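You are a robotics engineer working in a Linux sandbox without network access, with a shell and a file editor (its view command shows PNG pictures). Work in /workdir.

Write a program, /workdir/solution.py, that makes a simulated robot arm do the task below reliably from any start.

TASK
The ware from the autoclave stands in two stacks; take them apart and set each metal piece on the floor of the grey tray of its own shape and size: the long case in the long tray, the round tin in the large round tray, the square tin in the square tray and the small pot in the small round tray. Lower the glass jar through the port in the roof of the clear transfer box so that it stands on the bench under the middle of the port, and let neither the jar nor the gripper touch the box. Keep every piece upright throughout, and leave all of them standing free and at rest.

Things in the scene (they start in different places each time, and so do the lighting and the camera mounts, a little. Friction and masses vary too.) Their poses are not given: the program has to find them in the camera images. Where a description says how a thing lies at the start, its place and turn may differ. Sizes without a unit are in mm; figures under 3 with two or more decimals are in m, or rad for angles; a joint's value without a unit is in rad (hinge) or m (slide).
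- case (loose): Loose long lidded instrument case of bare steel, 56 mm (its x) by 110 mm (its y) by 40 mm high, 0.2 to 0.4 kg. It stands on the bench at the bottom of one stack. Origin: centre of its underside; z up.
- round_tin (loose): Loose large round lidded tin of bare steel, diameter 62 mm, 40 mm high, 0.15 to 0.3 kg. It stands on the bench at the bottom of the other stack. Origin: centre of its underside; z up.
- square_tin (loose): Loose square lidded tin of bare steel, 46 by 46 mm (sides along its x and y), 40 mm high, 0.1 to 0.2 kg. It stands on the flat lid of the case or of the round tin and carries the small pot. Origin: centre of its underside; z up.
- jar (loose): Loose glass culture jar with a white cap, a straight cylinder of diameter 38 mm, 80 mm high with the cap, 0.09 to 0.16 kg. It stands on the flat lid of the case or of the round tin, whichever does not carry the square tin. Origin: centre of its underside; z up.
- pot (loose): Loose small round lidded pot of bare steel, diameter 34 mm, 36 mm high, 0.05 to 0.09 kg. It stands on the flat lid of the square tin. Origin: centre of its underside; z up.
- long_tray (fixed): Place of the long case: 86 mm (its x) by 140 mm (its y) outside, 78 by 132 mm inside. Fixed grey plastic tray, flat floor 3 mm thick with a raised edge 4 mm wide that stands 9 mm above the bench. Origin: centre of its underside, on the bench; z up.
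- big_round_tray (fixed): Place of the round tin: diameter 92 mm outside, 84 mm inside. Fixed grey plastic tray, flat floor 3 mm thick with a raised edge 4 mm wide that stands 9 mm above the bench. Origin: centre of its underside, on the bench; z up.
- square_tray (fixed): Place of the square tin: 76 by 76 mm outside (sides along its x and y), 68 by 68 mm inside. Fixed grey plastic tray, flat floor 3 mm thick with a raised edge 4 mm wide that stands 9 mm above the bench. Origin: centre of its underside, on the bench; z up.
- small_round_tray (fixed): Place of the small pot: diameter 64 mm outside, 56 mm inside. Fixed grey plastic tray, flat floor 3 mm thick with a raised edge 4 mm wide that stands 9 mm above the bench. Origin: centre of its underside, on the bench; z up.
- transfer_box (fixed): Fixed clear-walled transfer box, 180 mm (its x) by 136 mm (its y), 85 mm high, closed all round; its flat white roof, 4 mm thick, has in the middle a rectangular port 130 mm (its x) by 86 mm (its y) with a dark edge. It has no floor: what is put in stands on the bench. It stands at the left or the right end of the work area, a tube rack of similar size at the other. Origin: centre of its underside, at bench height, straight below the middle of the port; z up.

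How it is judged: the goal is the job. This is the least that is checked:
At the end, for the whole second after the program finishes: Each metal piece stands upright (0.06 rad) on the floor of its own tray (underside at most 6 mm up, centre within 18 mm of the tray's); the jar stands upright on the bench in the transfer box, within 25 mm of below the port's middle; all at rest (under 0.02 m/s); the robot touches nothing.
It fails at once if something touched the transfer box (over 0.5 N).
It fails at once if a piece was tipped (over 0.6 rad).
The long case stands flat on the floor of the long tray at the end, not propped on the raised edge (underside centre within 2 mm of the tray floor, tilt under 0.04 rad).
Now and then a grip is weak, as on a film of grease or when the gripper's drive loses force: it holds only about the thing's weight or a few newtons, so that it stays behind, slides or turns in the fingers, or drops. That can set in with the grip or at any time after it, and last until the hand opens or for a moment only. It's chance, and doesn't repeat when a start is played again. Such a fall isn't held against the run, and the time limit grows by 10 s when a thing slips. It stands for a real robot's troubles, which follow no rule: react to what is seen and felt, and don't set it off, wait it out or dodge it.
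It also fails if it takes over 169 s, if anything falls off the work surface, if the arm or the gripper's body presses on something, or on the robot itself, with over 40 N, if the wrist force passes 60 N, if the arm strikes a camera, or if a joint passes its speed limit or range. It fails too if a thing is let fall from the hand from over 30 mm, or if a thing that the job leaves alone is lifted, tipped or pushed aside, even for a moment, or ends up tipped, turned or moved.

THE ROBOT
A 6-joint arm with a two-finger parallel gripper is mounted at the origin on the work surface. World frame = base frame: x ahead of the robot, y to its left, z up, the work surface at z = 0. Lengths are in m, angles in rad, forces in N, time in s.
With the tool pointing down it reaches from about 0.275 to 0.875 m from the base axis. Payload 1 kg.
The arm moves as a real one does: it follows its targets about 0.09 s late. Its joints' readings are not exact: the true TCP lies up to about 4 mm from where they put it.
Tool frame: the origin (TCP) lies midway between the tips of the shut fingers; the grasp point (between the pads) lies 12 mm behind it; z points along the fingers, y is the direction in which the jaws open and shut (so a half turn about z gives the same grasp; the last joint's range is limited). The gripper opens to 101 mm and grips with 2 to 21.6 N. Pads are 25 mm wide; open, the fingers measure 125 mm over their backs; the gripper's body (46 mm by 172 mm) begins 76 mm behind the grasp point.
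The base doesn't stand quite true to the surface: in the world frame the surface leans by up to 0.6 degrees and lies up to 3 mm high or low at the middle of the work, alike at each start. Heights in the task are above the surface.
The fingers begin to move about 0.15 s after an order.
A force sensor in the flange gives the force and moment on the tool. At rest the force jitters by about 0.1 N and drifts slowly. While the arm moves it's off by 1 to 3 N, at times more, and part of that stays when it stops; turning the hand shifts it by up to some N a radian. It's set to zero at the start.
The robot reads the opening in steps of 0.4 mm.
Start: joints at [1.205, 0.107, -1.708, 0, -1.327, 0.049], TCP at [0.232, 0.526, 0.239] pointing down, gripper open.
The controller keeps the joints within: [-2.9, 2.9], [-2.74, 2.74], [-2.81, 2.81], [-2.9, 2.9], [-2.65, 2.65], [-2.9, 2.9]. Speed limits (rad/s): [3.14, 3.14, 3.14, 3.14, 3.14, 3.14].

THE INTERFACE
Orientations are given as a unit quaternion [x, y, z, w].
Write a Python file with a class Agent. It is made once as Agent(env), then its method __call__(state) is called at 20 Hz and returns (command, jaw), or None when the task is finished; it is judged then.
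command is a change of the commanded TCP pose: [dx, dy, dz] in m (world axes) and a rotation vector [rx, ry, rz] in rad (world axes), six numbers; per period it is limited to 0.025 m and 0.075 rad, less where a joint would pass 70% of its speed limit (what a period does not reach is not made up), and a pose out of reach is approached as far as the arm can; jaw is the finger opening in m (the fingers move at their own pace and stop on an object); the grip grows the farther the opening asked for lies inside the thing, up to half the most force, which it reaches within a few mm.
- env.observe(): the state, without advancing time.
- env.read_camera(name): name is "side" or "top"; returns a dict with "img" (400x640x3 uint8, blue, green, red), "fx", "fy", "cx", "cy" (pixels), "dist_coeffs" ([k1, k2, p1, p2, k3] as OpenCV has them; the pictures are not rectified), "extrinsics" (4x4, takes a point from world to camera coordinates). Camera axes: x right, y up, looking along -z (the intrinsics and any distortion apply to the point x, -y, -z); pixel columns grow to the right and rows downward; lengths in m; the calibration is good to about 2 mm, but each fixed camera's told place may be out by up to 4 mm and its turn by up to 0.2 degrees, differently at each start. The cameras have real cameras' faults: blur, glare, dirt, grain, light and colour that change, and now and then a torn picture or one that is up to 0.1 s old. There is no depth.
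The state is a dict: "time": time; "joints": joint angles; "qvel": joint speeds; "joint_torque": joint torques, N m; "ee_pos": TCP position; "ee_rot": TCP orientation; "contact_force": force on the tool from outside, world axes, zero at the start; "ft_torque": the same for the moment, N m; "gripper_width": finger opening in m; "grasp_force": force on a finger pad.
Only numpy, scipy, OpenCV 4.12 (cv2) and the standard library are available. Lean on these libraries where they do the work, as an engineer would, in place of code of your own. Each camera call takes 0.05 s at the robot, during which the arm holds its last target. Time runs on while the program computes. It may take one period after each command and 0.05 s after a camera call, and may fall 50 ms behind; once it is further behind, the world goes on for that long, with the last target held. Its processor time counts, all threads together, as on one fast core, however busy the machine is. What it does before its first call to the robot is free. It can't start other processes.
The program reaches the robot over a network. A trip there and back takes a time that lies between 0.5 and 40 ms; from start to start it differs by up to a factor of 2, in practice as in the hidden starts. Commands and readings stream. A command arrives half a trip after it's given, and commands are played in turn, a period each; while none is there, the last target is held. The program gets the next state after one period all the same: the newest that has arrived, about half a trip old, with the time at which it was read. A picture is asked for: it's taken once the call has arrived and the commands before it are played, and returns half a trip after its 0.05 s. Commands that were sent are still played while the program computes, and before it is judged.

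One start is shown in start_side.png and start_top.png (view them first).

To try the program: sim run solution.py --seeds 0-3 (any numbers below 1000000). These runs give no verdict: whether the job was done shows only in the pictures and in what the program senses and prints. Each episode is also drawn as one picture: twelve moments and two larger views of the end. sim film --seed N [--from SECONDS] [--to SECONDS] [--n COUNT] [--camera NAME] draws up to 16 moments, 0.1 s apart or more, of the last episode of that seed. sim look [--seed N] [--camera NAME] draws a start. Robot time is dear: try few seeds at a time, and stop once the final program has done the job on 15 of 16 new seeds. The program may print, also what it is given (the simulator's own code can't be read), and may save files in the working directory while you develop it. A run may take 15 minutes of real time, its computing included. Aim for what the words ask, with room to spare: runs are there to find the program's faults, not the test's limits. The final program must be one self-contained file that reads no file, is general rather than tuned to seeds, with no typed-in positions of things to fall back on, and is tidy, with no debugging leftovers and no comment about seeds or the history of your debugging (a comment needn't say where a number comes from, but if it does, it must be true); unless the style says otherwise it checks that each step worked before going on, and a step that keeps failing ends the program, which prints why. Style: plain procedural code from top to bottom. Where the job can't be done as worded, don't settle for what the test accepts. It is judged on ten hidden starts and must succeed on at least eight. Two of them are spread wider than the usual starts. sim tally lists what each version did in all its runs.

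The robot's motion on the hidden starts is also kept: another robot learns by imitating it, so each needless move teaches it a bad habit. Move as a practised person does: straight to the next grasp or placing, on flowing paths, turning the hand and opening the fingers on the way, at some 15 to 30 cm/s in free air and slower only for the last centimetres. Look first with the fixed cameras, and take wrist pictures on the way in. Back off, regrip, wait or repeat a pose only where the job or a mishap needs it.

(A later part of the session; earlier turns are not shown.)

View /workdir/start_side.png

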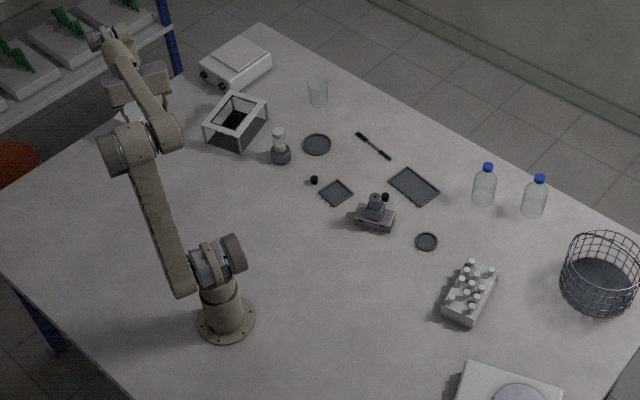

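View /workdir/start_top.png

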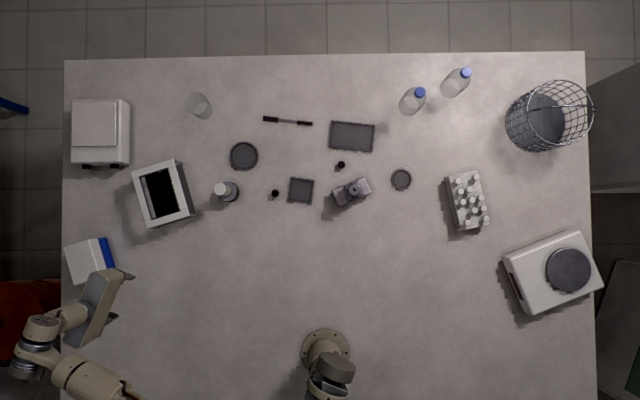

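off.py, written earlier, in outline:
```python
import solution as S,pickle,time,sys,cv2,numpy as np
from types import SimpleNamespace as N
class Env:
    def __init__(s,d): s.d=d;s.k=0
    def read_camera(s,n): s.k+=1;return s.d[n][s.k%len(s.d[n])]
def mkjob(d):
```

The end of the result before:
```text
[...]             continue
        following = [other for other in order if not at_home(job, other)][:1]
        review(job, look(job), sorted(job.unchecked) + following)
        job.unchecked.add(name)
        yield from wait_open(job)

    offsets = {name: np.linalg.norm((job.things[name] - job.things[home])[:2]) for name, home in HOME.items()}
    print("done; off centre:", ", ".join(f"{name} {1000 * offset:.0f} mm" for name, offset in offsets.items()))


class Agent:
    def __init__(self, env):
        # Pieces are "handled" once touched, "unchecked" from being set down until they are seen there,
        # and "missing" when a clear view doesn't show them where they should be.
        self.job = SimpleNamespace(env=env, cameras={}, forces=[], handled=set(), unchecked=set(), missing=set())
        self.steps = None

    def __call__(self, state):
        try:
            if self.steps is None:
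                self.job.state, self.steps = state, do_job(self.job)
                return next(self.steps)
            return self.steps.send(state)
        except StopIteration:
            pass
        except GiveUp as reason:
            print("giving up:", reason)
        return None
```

```bash
cd /workdir; grep -c "^def " solution.py; grep "^def " solution.py | cut -d'(' -f1 | sort | uniq -d; cat > tear.py <<'E'
import pickle,glob,numpy as np,cv2
sets=[]
for f in sorted(glob.glob('data/*.pkl')):
    d=pickle.load(open(f,'rb'));sets+=[(f,n,d[n]) for n in('top','side')]
for f in sorted(glob.glob('logs/*.pkl')):
    for t,fr,*_ in pickle.load(open(f,'rb'))['frames']:
        sets+=[(f,n,fr[n]) for n in fr if len(fr[n])==3 and t==0]
N=0;ims=[]
for f,n,F in sets:
    g=[cv2.GaussianBlur(np.log(x['img'].mean(2)+10).astype(np.float32),(0,0),1) for x in F];h=np.array([a-cv2.GaussianBlur(a,(0,0),4) for a in g]);m=np.median(h,0)
    for k in range(len(F)):
        N+=1;e=((h[k]-m)**2).sum(1)/((m**2).sum(1)+.02);rows=np.where(e>.35)[0]
        if len(rows)>3:
            a,b=rows.min(),rows.max();print(f,n,k,a,b,len(rows),np.round(cv2.phaseCorrelate(m[a:b+1],h[k][a:b+1])[0],1));ims.append(F[k]['img'])
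print(N)
if ims: cv2.imwrite('z1.png',np.hstack(ims[:3]))
E
python3 tear.py
```

```text
59
data/c002.pkl top 0 23 50 18 [0.1 0. ]
data/c002.pkl top 1 22 49 12 [-0.1  0.1]
data/c002.pkl top 2 21 50 20 [ 0.  -0.2]
data/c002.pkl top 3 27 49 12 [ 0.1 -0. ]
data/c006.pkl top 0 0 55 40 [-0.  0.]
data/c006.pkl top 1 0 55 37 [-0.  -0.1]
data/c006.pkl top 2 0 53 34 [ 0.1 -0. ]
data/c006.pkl top 3 0 55 39 [-0.1  0.1]
data/c009.pkl top 0 0 54 44 [-0. -0.]
data/c009.pkl top 1 0 53 43 [ 0. -0.]
data/c009.pkl top 2 0 54 41 [-0.1 -0. ]
data/c009.pkl top 3 0 52 35 [-0.1  0.1]
data/c013.pkl top 0 3 51 19 [0.1 0. ]
data/c013.pkl top 1 3 51 18 [-0.1  0.1]
data/c013.pkl top 2 3 50 17 [0.1 0.1]
data/c013.pkl top 3 3 51 18 [-0.  -0.1]
data/c016.pkl top 0 0 53 21 [ 0. -0.]
data/c016.pkl top 1 0 51 22 [ 0.  -0.1]
data/c016.pkl top 2 0 52 20 [-0.  0.]
data/c016.pkl top 3 0 50 13 [ 0.  -0.1]
data/c025.pkl top 0 0 57 51 [ 0.  -0.1]
data/c025.pkl top 1 0 57 50 [-0.  0.]
data/c025.pkl top 2 0 57 52 [0.  0.1]
data/c031.pkl top 0 0 25 23 [0.1 0.6]
data/c031.pkl top 1 2 37 22 [-0.   0.1]
data/c031.pkl top 2 0 24 19 [0.  0.4]
data/c031.pkl side 0 3 360 8 [-0.  0.]
data/c031.pkl side 1 3 376 4 [0.  0.5]
data/c031.pkl side 2 3 384 8 [-0.  0.]
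data/c035.pkl top 0 31 40 10 [-0.1  0.1]
data/c035.pkl top 1 31 37 5 [0.1 0.1]
data/c035.pkl top 2 32 40 9 [-0.1  0.6]
data/c037.pkl top 2 0 3 4 [-0.   0.1]
data/c047.pkl top 0 0 52 40 [-0.1  0. ]
data/c047.pkl top 1 0 52 40 [ 0. -0.]
data/c047.pkl top 2 0 51 42 [-0.1  0. ]
data/c057.pkl top 0 0 26 27 [0.1 0.5]
data/c057.pkl top 1 0 26 27 [-0.2  0.7]
data/c057.pkl top 2 0 48 27 [-0.  -0.1]
logs/17997663.pkl top 0 32 46 11 [-0.1  0.6]
logs/17997663.pkl top 1 29 50 8 [-0.1 -0.1]
logs/17997663.pkl top 2 26 50 7 [-0.   0.6]
logs/18048236.pkl top 0 0 52 37 [ 0.  -0.1]
logs/18048236.pkl top 1 0 55 35 [ 0.1 -0.1]
logs/18048236.pkl top 2 0 55 35 [-0.  0.]
logs/18365532.pkl top 0 0 53 41 [0. 0.]
logs/18365532.pkl top 1 0 51 38 [0. 0.]
logs/18365532.pkl top 2 0 51 40 [ 0. -0.]
logs/18440636.pkl top 1 187 289 15 [-0. -0.]
logs/18776327.pkl top 0 3 50 19 [0.1 0.1]
logs/18776327.pkl top 1 26 51 16 [-0.1  0.6]
logs/18776327.pkl top 2 3 51 17 [0.  0.1]
logs/18879995.pkl top 0 3 50 19 [0.1 0.1]
logs/18879995.pkl top 1 26 51 16 [-0.1  0.6]
logs/18879995.pkl top 2 3 51 17 [0.  0.1]
logs/19084517.pkl top 0 3 50 19 [0.1 0.1]
logs/19084517.pkl top 1 26 51 16 [-0.1  0.6]
logs/19084517.pkl top 2 3 51 17 [0.  0.1]
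594
```

```bash
cd /workdir; sim run solution.py --seeds 300-307
```

```text
seed 300: ran (34.38 s, 1.12 s of it while the program computed)
  peaks (forces smoothed over 0.04 s; joint_speed as a share of its limit): {'wrist_N': 5.05, 'joint_speed': 0.35}
  printed:
    done; off centre: jar 2 mm, pot 1 mm, square_tin 2 mm, round_tin 2 mm, case 1 mm
seed 301: ran (32.47 s, 0.95 s of it while the program computed)
  peaks (forces smoothed over 0.04 s; joint_speed as a share of its limit): {'wrist_N': 5.11, 'joint_speed': 0.51}
  printed:
    done; off centre: jar 2 mm, pot 2 mm, square_tin 0 mm, round_tin 1 mm, case 2 mm
seed 302: ran (34.54 s, 0.88 s of it while the program computed)
  peaks (forces smoothed over 0.04 s; joint_speed as a share of its limit): {'wrist_N': 5.72, 'joint_speed': 0.3}
  printed:
    done; off centre: jar 2 mm, pot 3 mm, square_tin 5 mm, round_tin 1 mm, case 5 mm
seed 303: ran (37.08 s, 0.98 s of it while the program computed)
  peaks (forces smoothed over 0.04 s; joint_speed as a share of its limit): {'wrist_N': 8.4, 'joint_speed': 0.26}
  printed:
    pot: the grip feels weak; gripping again
    square_tin: the grip feels weak; gripping again
    done; off centre: jar 2 mm, pot 0 mm, square_tin 3 mm, round_tin 2 mm, case 2 mm
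seed 304: ran (32.34 s, 0.87 s of it while the program computed)
  peaks (forces smoothed over 0.04 s; joint_speed as a share of its limit): {'wrist_N': 6.13, 'joint_speed': 0.5}
  printed:
    done; off centre: jar 2 mm, pot 2 mm, square_tin 2 mm, round_tin 3 mm, case 4 mm
seed 305: ran (35.04 s, 0.73 s of it while the program computed)
  peaks (forces smoothed over 0.04 s; joint_speed as a share of its limit): {'wrist_N': 6.01, 'joint_speed': 0.43}
  printed:
    done; off centre: jar 0 mm, pot 0 mm, square_tin 2 mm, round_tin 1 mm, case 3 mm
seed 306: ran (35.61 s, 0.91 s of it while the program computed)
  peaks (forces smoothed over 0.04 s; joint_speed as a share of its limit): {'wrist_N': 5.26, 'joint_speed': 0.51}
  printed:
    done; off centre: jar 3 mm, pot 1 mm, square_tin 4 mm, round_tin 3 mm, case 0 mm
seed 307: ran (34.73 s, 0.9 s of it while the program computed)
  peaks (forces smoothed over 0.04 s; joint_speed as a share of its limit): {'wrist_N': 4.07, 'joint_speed': 0.36}
  printed:
    done; off centre: jar 2 mm, pot 1 mm, square_tin 3 mm, round_tin 3 mm, case 3 mm
seed 300 drawn, picture: /workdir/pics/film_102_300.png
seed 301 drawn, picture: /workdir/pics/film_102_301.png
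seed 302 drawn, picture: /workdir/pics/film_102_302.png
seed 303 drawn, picture: /workdir/pics/film_102_303.png
seed 304 drawn, picture: /workdir/pics/film_102_304.png
seed 305 drawn, picture: /workdir/pics/film_102_305.png
seed 306 drawn, picture: /workdir/pics/film_102_306.png
seed 307 drawn, picture: /workdir/pics/film_102_307.png
8 run
```

```bash
cd /workdir; sim run solution.py --seeds 308-315; python3 - <<'E'
import cv2,glob,numpy as np
for k in range(2):
    ims=[]
    for s in range(300+8*k,308+8*k):
        im=cv2.imread(sorted(glob.glob('pics/film_*_%d.png'%s))[-1]);a=im[675:,:];a=np.hstack([a[90:340,60:560],a[90:440,730:1190][20:270]]) if 0 else np.hstack([cv2.copyMakeBorder(a[80:360,50:560],0,50,0,0,0),a[90:420,740:1190]]);cv2.putText(a,str(s),(5,320),0,.8,(0,0,255),2);ims.append(a)
    cv2.imwrite('z%d.png'%(k+1),np.vstack([np.hstack(ims[2*j:2*j+2]) for j in range(4)]))
E
```

View /workdir/z1.png

View /workdir/z2.png

```text
seed 308: ran (33.5 s, 0.91 s of it while the program computed)
  peaks (forces smoothed over 0.04 s; joint_speed as a share of its limit): {'wrist_N': 13.21, 'joint_speed': 0.49}
  printed:
    done; off centre: jar 2 mm, pot 0 mm, square_tin 4 mm, round_tin 1 mm, case 2 mm
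seed 309: ran (34.25 s, 0.85 s of it while the program computed)
  peaks (forces smoothed over 0.04 s; joint_speed as a share of its limit): {'wrist_N': 4.88, 'joint_speed': 0.5}
  printed:
    done; off centre: jar 3 mm, pot 2 mm, square_tin 3 mm, round_tin 2 mm, case 4 mm
seed 310: ran (33.24 s, 0.9 s of it while the program computed)
  peaks (forces smoothed over 0.04 s; joint_speed as a share of its limit): {'wrist_N': 8.99, 'joint_speed': 0.47}
  printed:
    done; off centre: jar 1 mm, pot 1 mm, square_tin 3 mm, round_tin 3 mm, case 2 mm
seed 311: ran (34.91 s, 0.84 s of it while the program computed)
  peaks (forces smoothed over 0.04 s; joint_speed as a share of its limit): {'wrist_N': 5.31, 'joint_speed': 0.57}
  printed:
    done; off centre: jar 1 mm, pot 2 mm, square_tin 3 mm, round_tin 2 mm, case 0 mm
seed 312: ran (32.56 s, 0.82 s of it while the program computed)
  peaks (forces smoothed over 0.04 s; joint_speed as a share of its limit): {'wrist_N': 4.85, 'joint_speed': 0.53}
  printed:
    done; off centre: jar 2 mm, pot 1 mm, square_tin 2 mm, round_tin 2 mm, case 3 mm
seed 313: ran (34.28 s, 0.82 s of it while the program computed)
  peaks (forces smoothed over 0.04 s; joint_speed as a share of its limit): {'wrist_N': 4.18, 'joint_speed': 0.54}
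  printed:
    pot: the grip feels weak; gripping again
    done; off centre: jar 2 mm, pot 0 mm, square_tin 2 mm, round_tin 2 mm, case 1 mm
seed 314: ran (34.08 s, 0.87 s of it while the program computed)
  peaks (forces smoothed over 0.04 s; joint_speed as a share of its limit): {'wrist_N': 8.61, 'joint_speed': 0.35}
  printed:
    done; off centre: jar 1 mm, pot 0 mm, square_tin 2 mm, round_tin 1 mm, case 1 mm
seed 315: ran (31.78 s, 0.87 s of it while the program computed)
  peaks (forces smoothed over 0.04 s; joint_speed as a share of its limit): {'wrist_N': 6.87, 'joint_speed': 0.57}
  printed:
    done; off centre: jar 2 mm, pot 1 mm, square_tin 3 mm, round_tin 3 mm, case 3 mm
seed 308 drawn, picture: /workdir/pics/film_110_308.png
seed 309 drawn, picture: /workdir/pics/film_110_309.png
seed 310 drawn, picture: /workdir/pics/film_110_310.png
seed 311 drawn, picture: /workdir/pics/film_110_311.png
seed 312 drawn, picture: /workdir/pics/film_110_312.png
seed 313 drawn, picture: /workdir/pics/film_110_313.png
seed 314 drawn, picture: /workdir/pics/film_110_314.png
seed 315 drawn, picture: /workdir/pics/film_110_315.png
8 run
```

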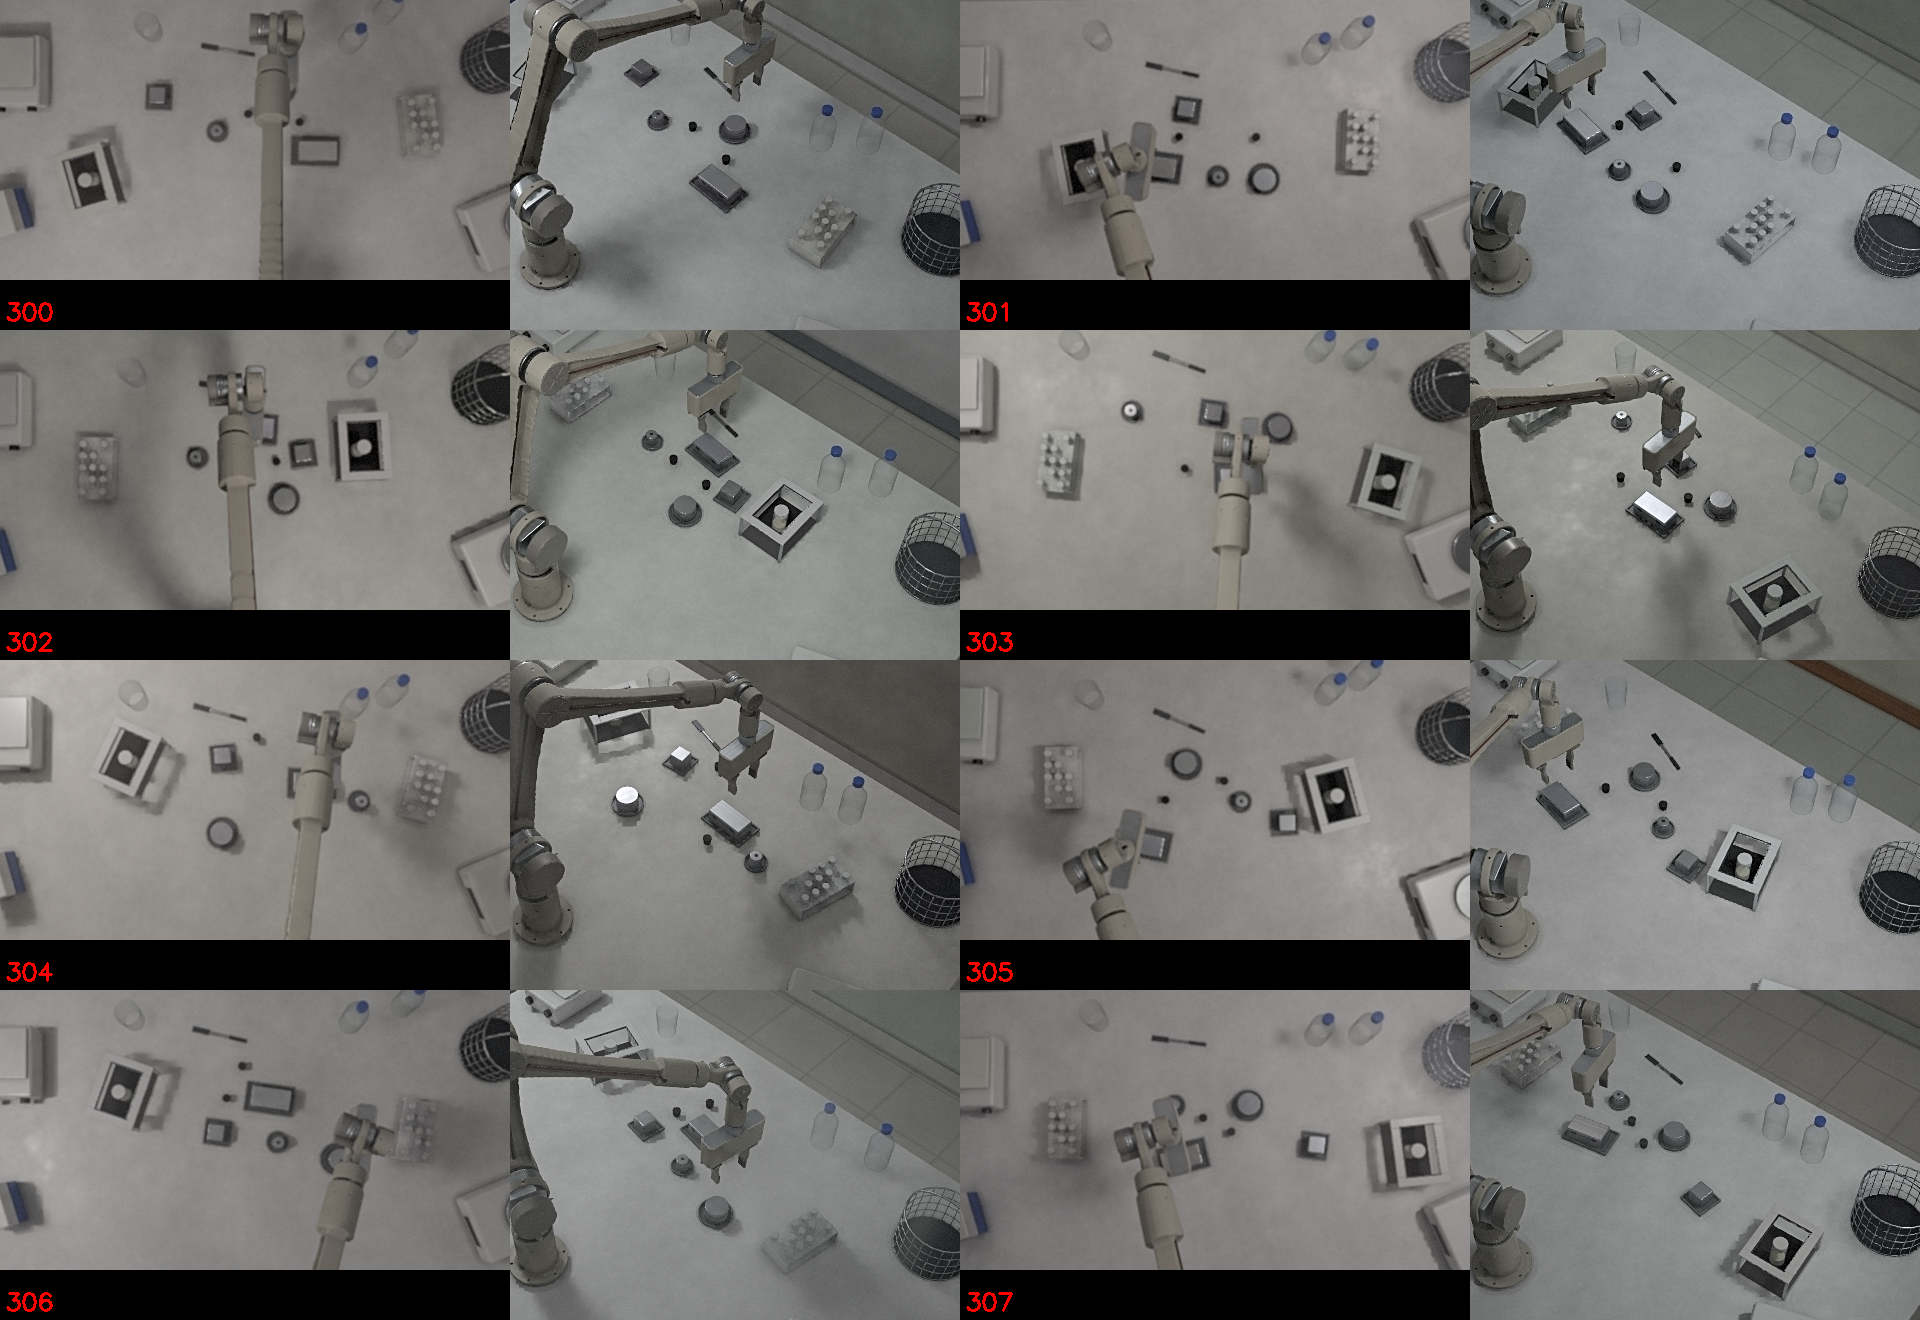

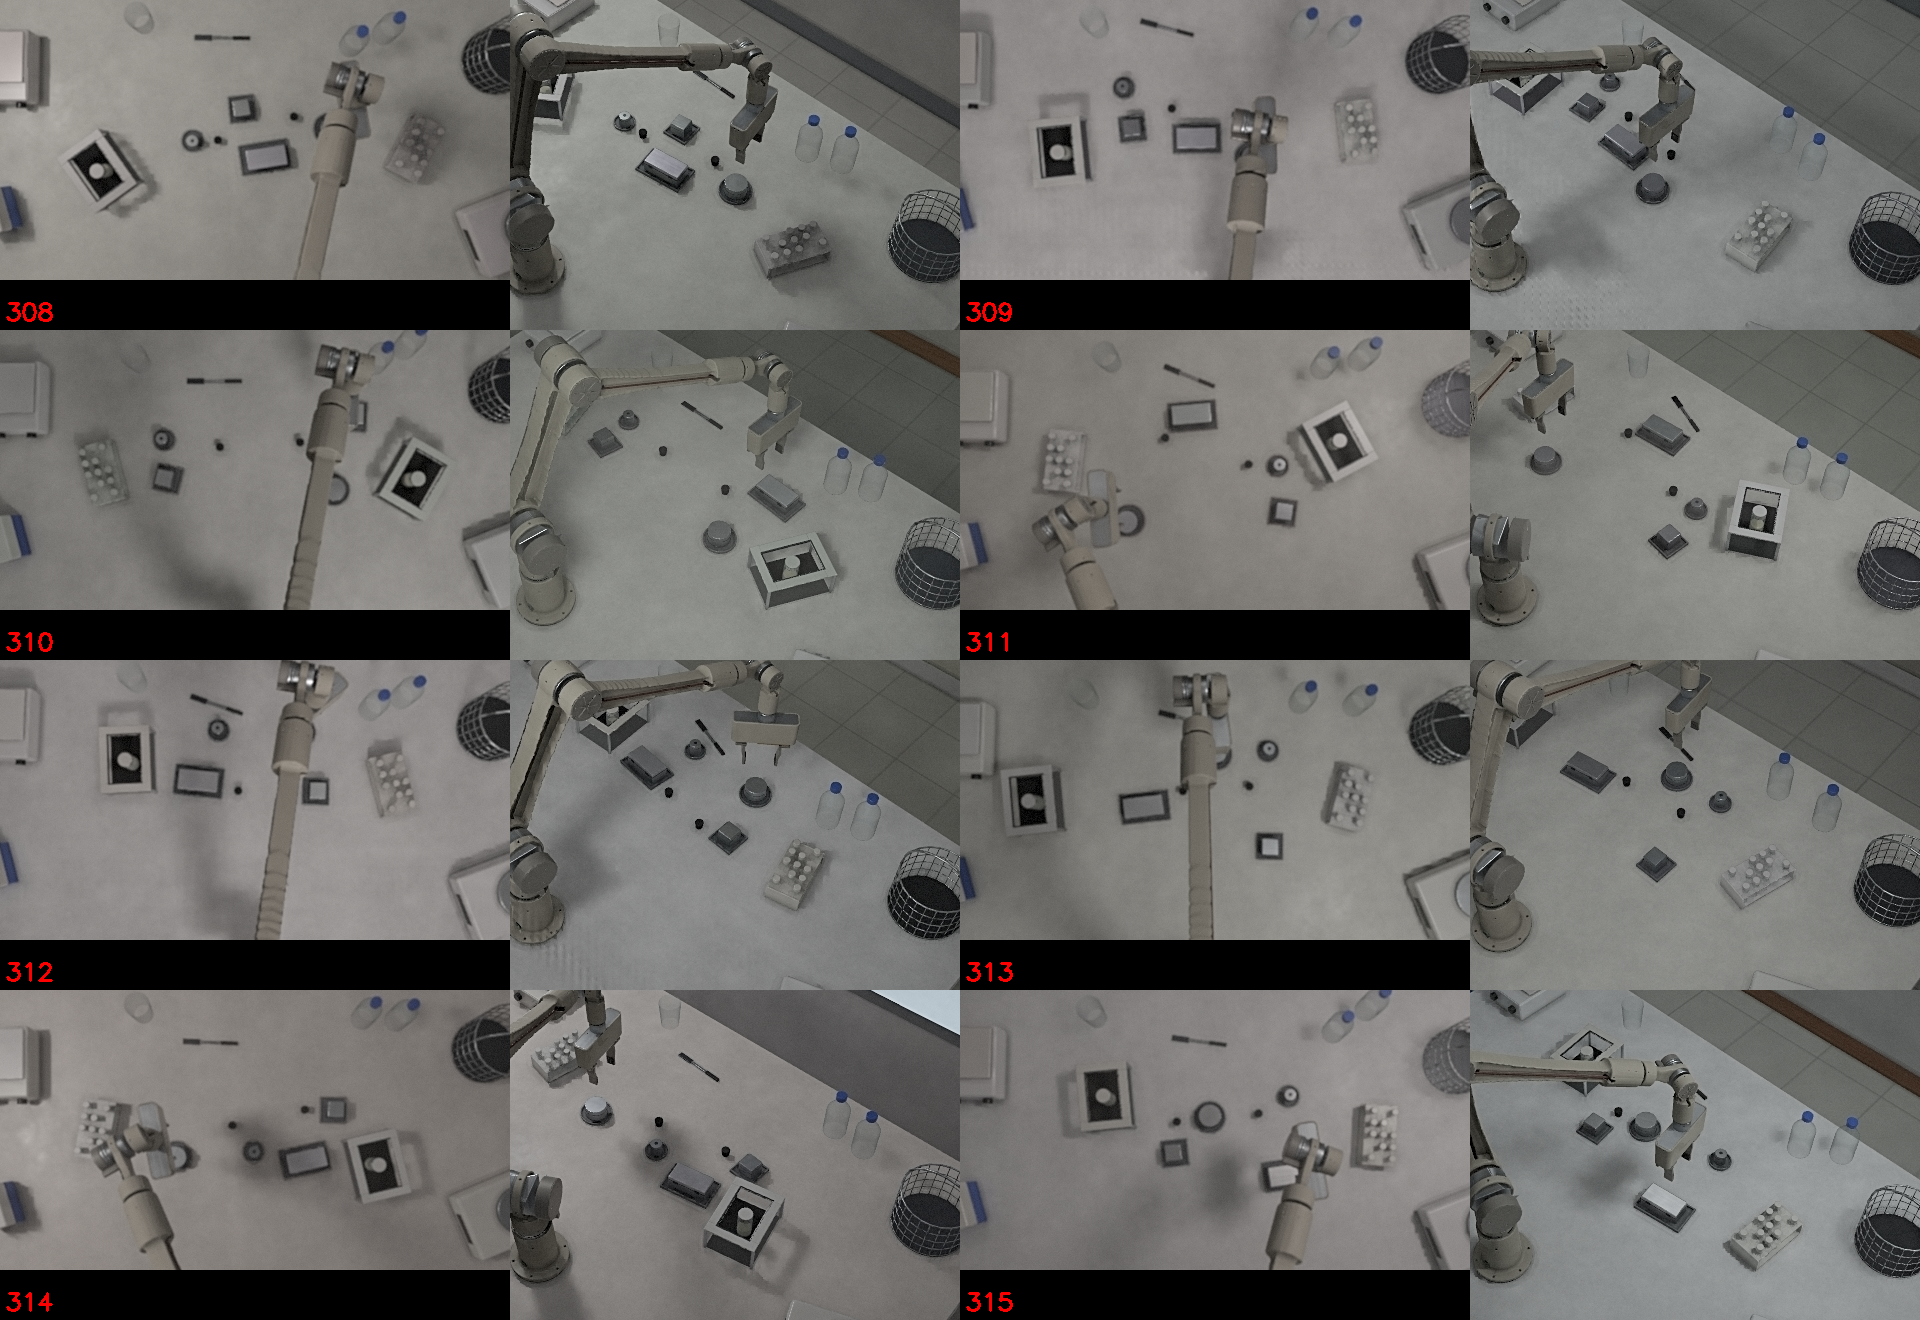

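```bash
cd /workdir; cat > chk.py <<'E'
from off import *
import glob
mv=[];cl=[];jb=[];sp=[]
for f in sorted(glob.glob('logs/*.pkl')):
    if f[5:13] in('18058909','18776327','18776241','18794083','18879995','18906445','18880590','19084517','19079301','19027519'):continue
    L=pickle.load(open(f,'rb'));j=mkjob(L['frames'][0][1]);S.survey(j);box=j.things['box']
    st=[c[2] for c in j.clutter if c[1]==.018][:2];v0=j.first_views
    t,fr,tip,h,th=L['frames'][-1];j.env=Env(fr);j.tip,j.heading=tip,h;vs=S.look(j,1)
    for p in st:
        for a,b in zip(v0,vs):
            A,B=S.refine([a],'stopper',p,{}),S.refine([b],'stopper',p,th)
            if min(A.quality,B.quality)>.45: mv.append(np.linalg.norm(A.pose-B.pose)*1e3);break
    m=9;ms=9
    for tip,h,jaw,s in L['ticks']:
        p=s['ee_pos']-[0,0,S.bench_level(s['ee_pos'])];w=s['gripper_width']
        P=np.vstack([S.outline(hf,.006)[0]+[0,0,z] for hf,z in [((w/2+.012+.013*max(z-.04,0)/.045,.0125),z) for z in np.arange(0,.087,.008)]+[(S.BODY,.088)]])@S.turn(h).T+p
        o=S.distance_to((.09,.068),box,P);i=-S.distance_to((.065,.043),box,P);d=np.maximum(np.maximum(o,i),0)
        m=min(m,np.hypot(d,np.maximum(P[:,2]-.085,0)).min())
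        for q in st: ms=min(ms,np.hypot(np.maximum(S.distance_to((.0115,),q,P),0),np.maximum(P[:,2]-.02,0)).min())
    cl.append(m*1e3);sp.append(ms*1e3)
print(len(cl),'stopper shift max',np.max(mv),len(mv));print('box clearance',np.sort(cl).round());print('stopper clearance',np.sort(sp).round())
E
OMP_NUM_THREADS=1 python3 chk.py; sim film --seed 305 --from 14 --to 29 --n 16; sim tally | tail -25
```

```text
21 stopper shift max 1.4142135623730963 42
box clearance [20. 21. 21. 21. 21. 21. 21. 21. 22. 22. 22. 22. 22. 22. 22. 22. 23. 23. 23. 23. 23.]
stopper clearance [ 3.  9. 21. 23. 28. 28. 28. 29. 31. 32. 32. 33. 34. 34. 36. 40. 49. 50. 54. 60. 65.]
picture: /workdir/pics/part_3_305.png
versions 1-1: 2 runs
version 2, cap.py: 22 runs, on seeds 2-23; peak wrist force 0 N, highest fall 0 mm, largest shift of a thing to be left alone 0 mm
version 3, sysid.py: 1 runs, on seeds 0; peak wrist force 1 N, highest fall 0 mm, largest shift of a thing to be left alone 0 mm
version 4, touch.py: 2 runs, on seeds 0-1; peak wrist force 11 N, highest fall 0 mm, largest shift of a thing to be left alone 0 mm
version 5, dev.py: 2 runs, on seeds 0-1; peak wrist force 12 N, highest fall 0 mm, largest shift of a thing to be left alone 0 mm
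version 6, dev.py: 6 runs, on seeds 2-7; peak wrist force 6 N, highest fall 0 mm, largest shift of a thing to be left alone 14 mm
version 7, dev.py: 6 runs, on seeds 7-12; peak wrist force 9 N, highest fall 0 mm, largest shift of a thing to be left alone 0 mm
version 8, devinj.py: 3 runs, on seeds 13-15; peak wrist force 2 N, highest fall 98 mm, largest shift of a thing to be left alone 0 mm
version 9, devinj.py: 3 runs, on seeds 13-15; peak wrist force 19 N, highest fall 105 mm, largest shift of a thing to be left alone 0 mm
version 10, devinj.py: 3 runs, on seeds 13-15; peak wrist force 7 N, highest fall 67 mm, largest shift of a thing to be left alone 166 mm
version 11, dev.py: 8 runs, on seeds 100-107; peak wrist force 8 N, highest fall 0 mm, largest shift of a thing to be left alone 0 mm
version 12, cap.py: 36 runs, on seeds 200-235; peak wrist force 0 N, highest fall 0 mm, largest shift of a thing to be left alone 0 mm
version 13, solution.py as it stands: 16 runs, on seeds 300-315; peak wrist force 13 N, highest fall 0 mm, largest shift of a thing to be left alone 0 mm
```

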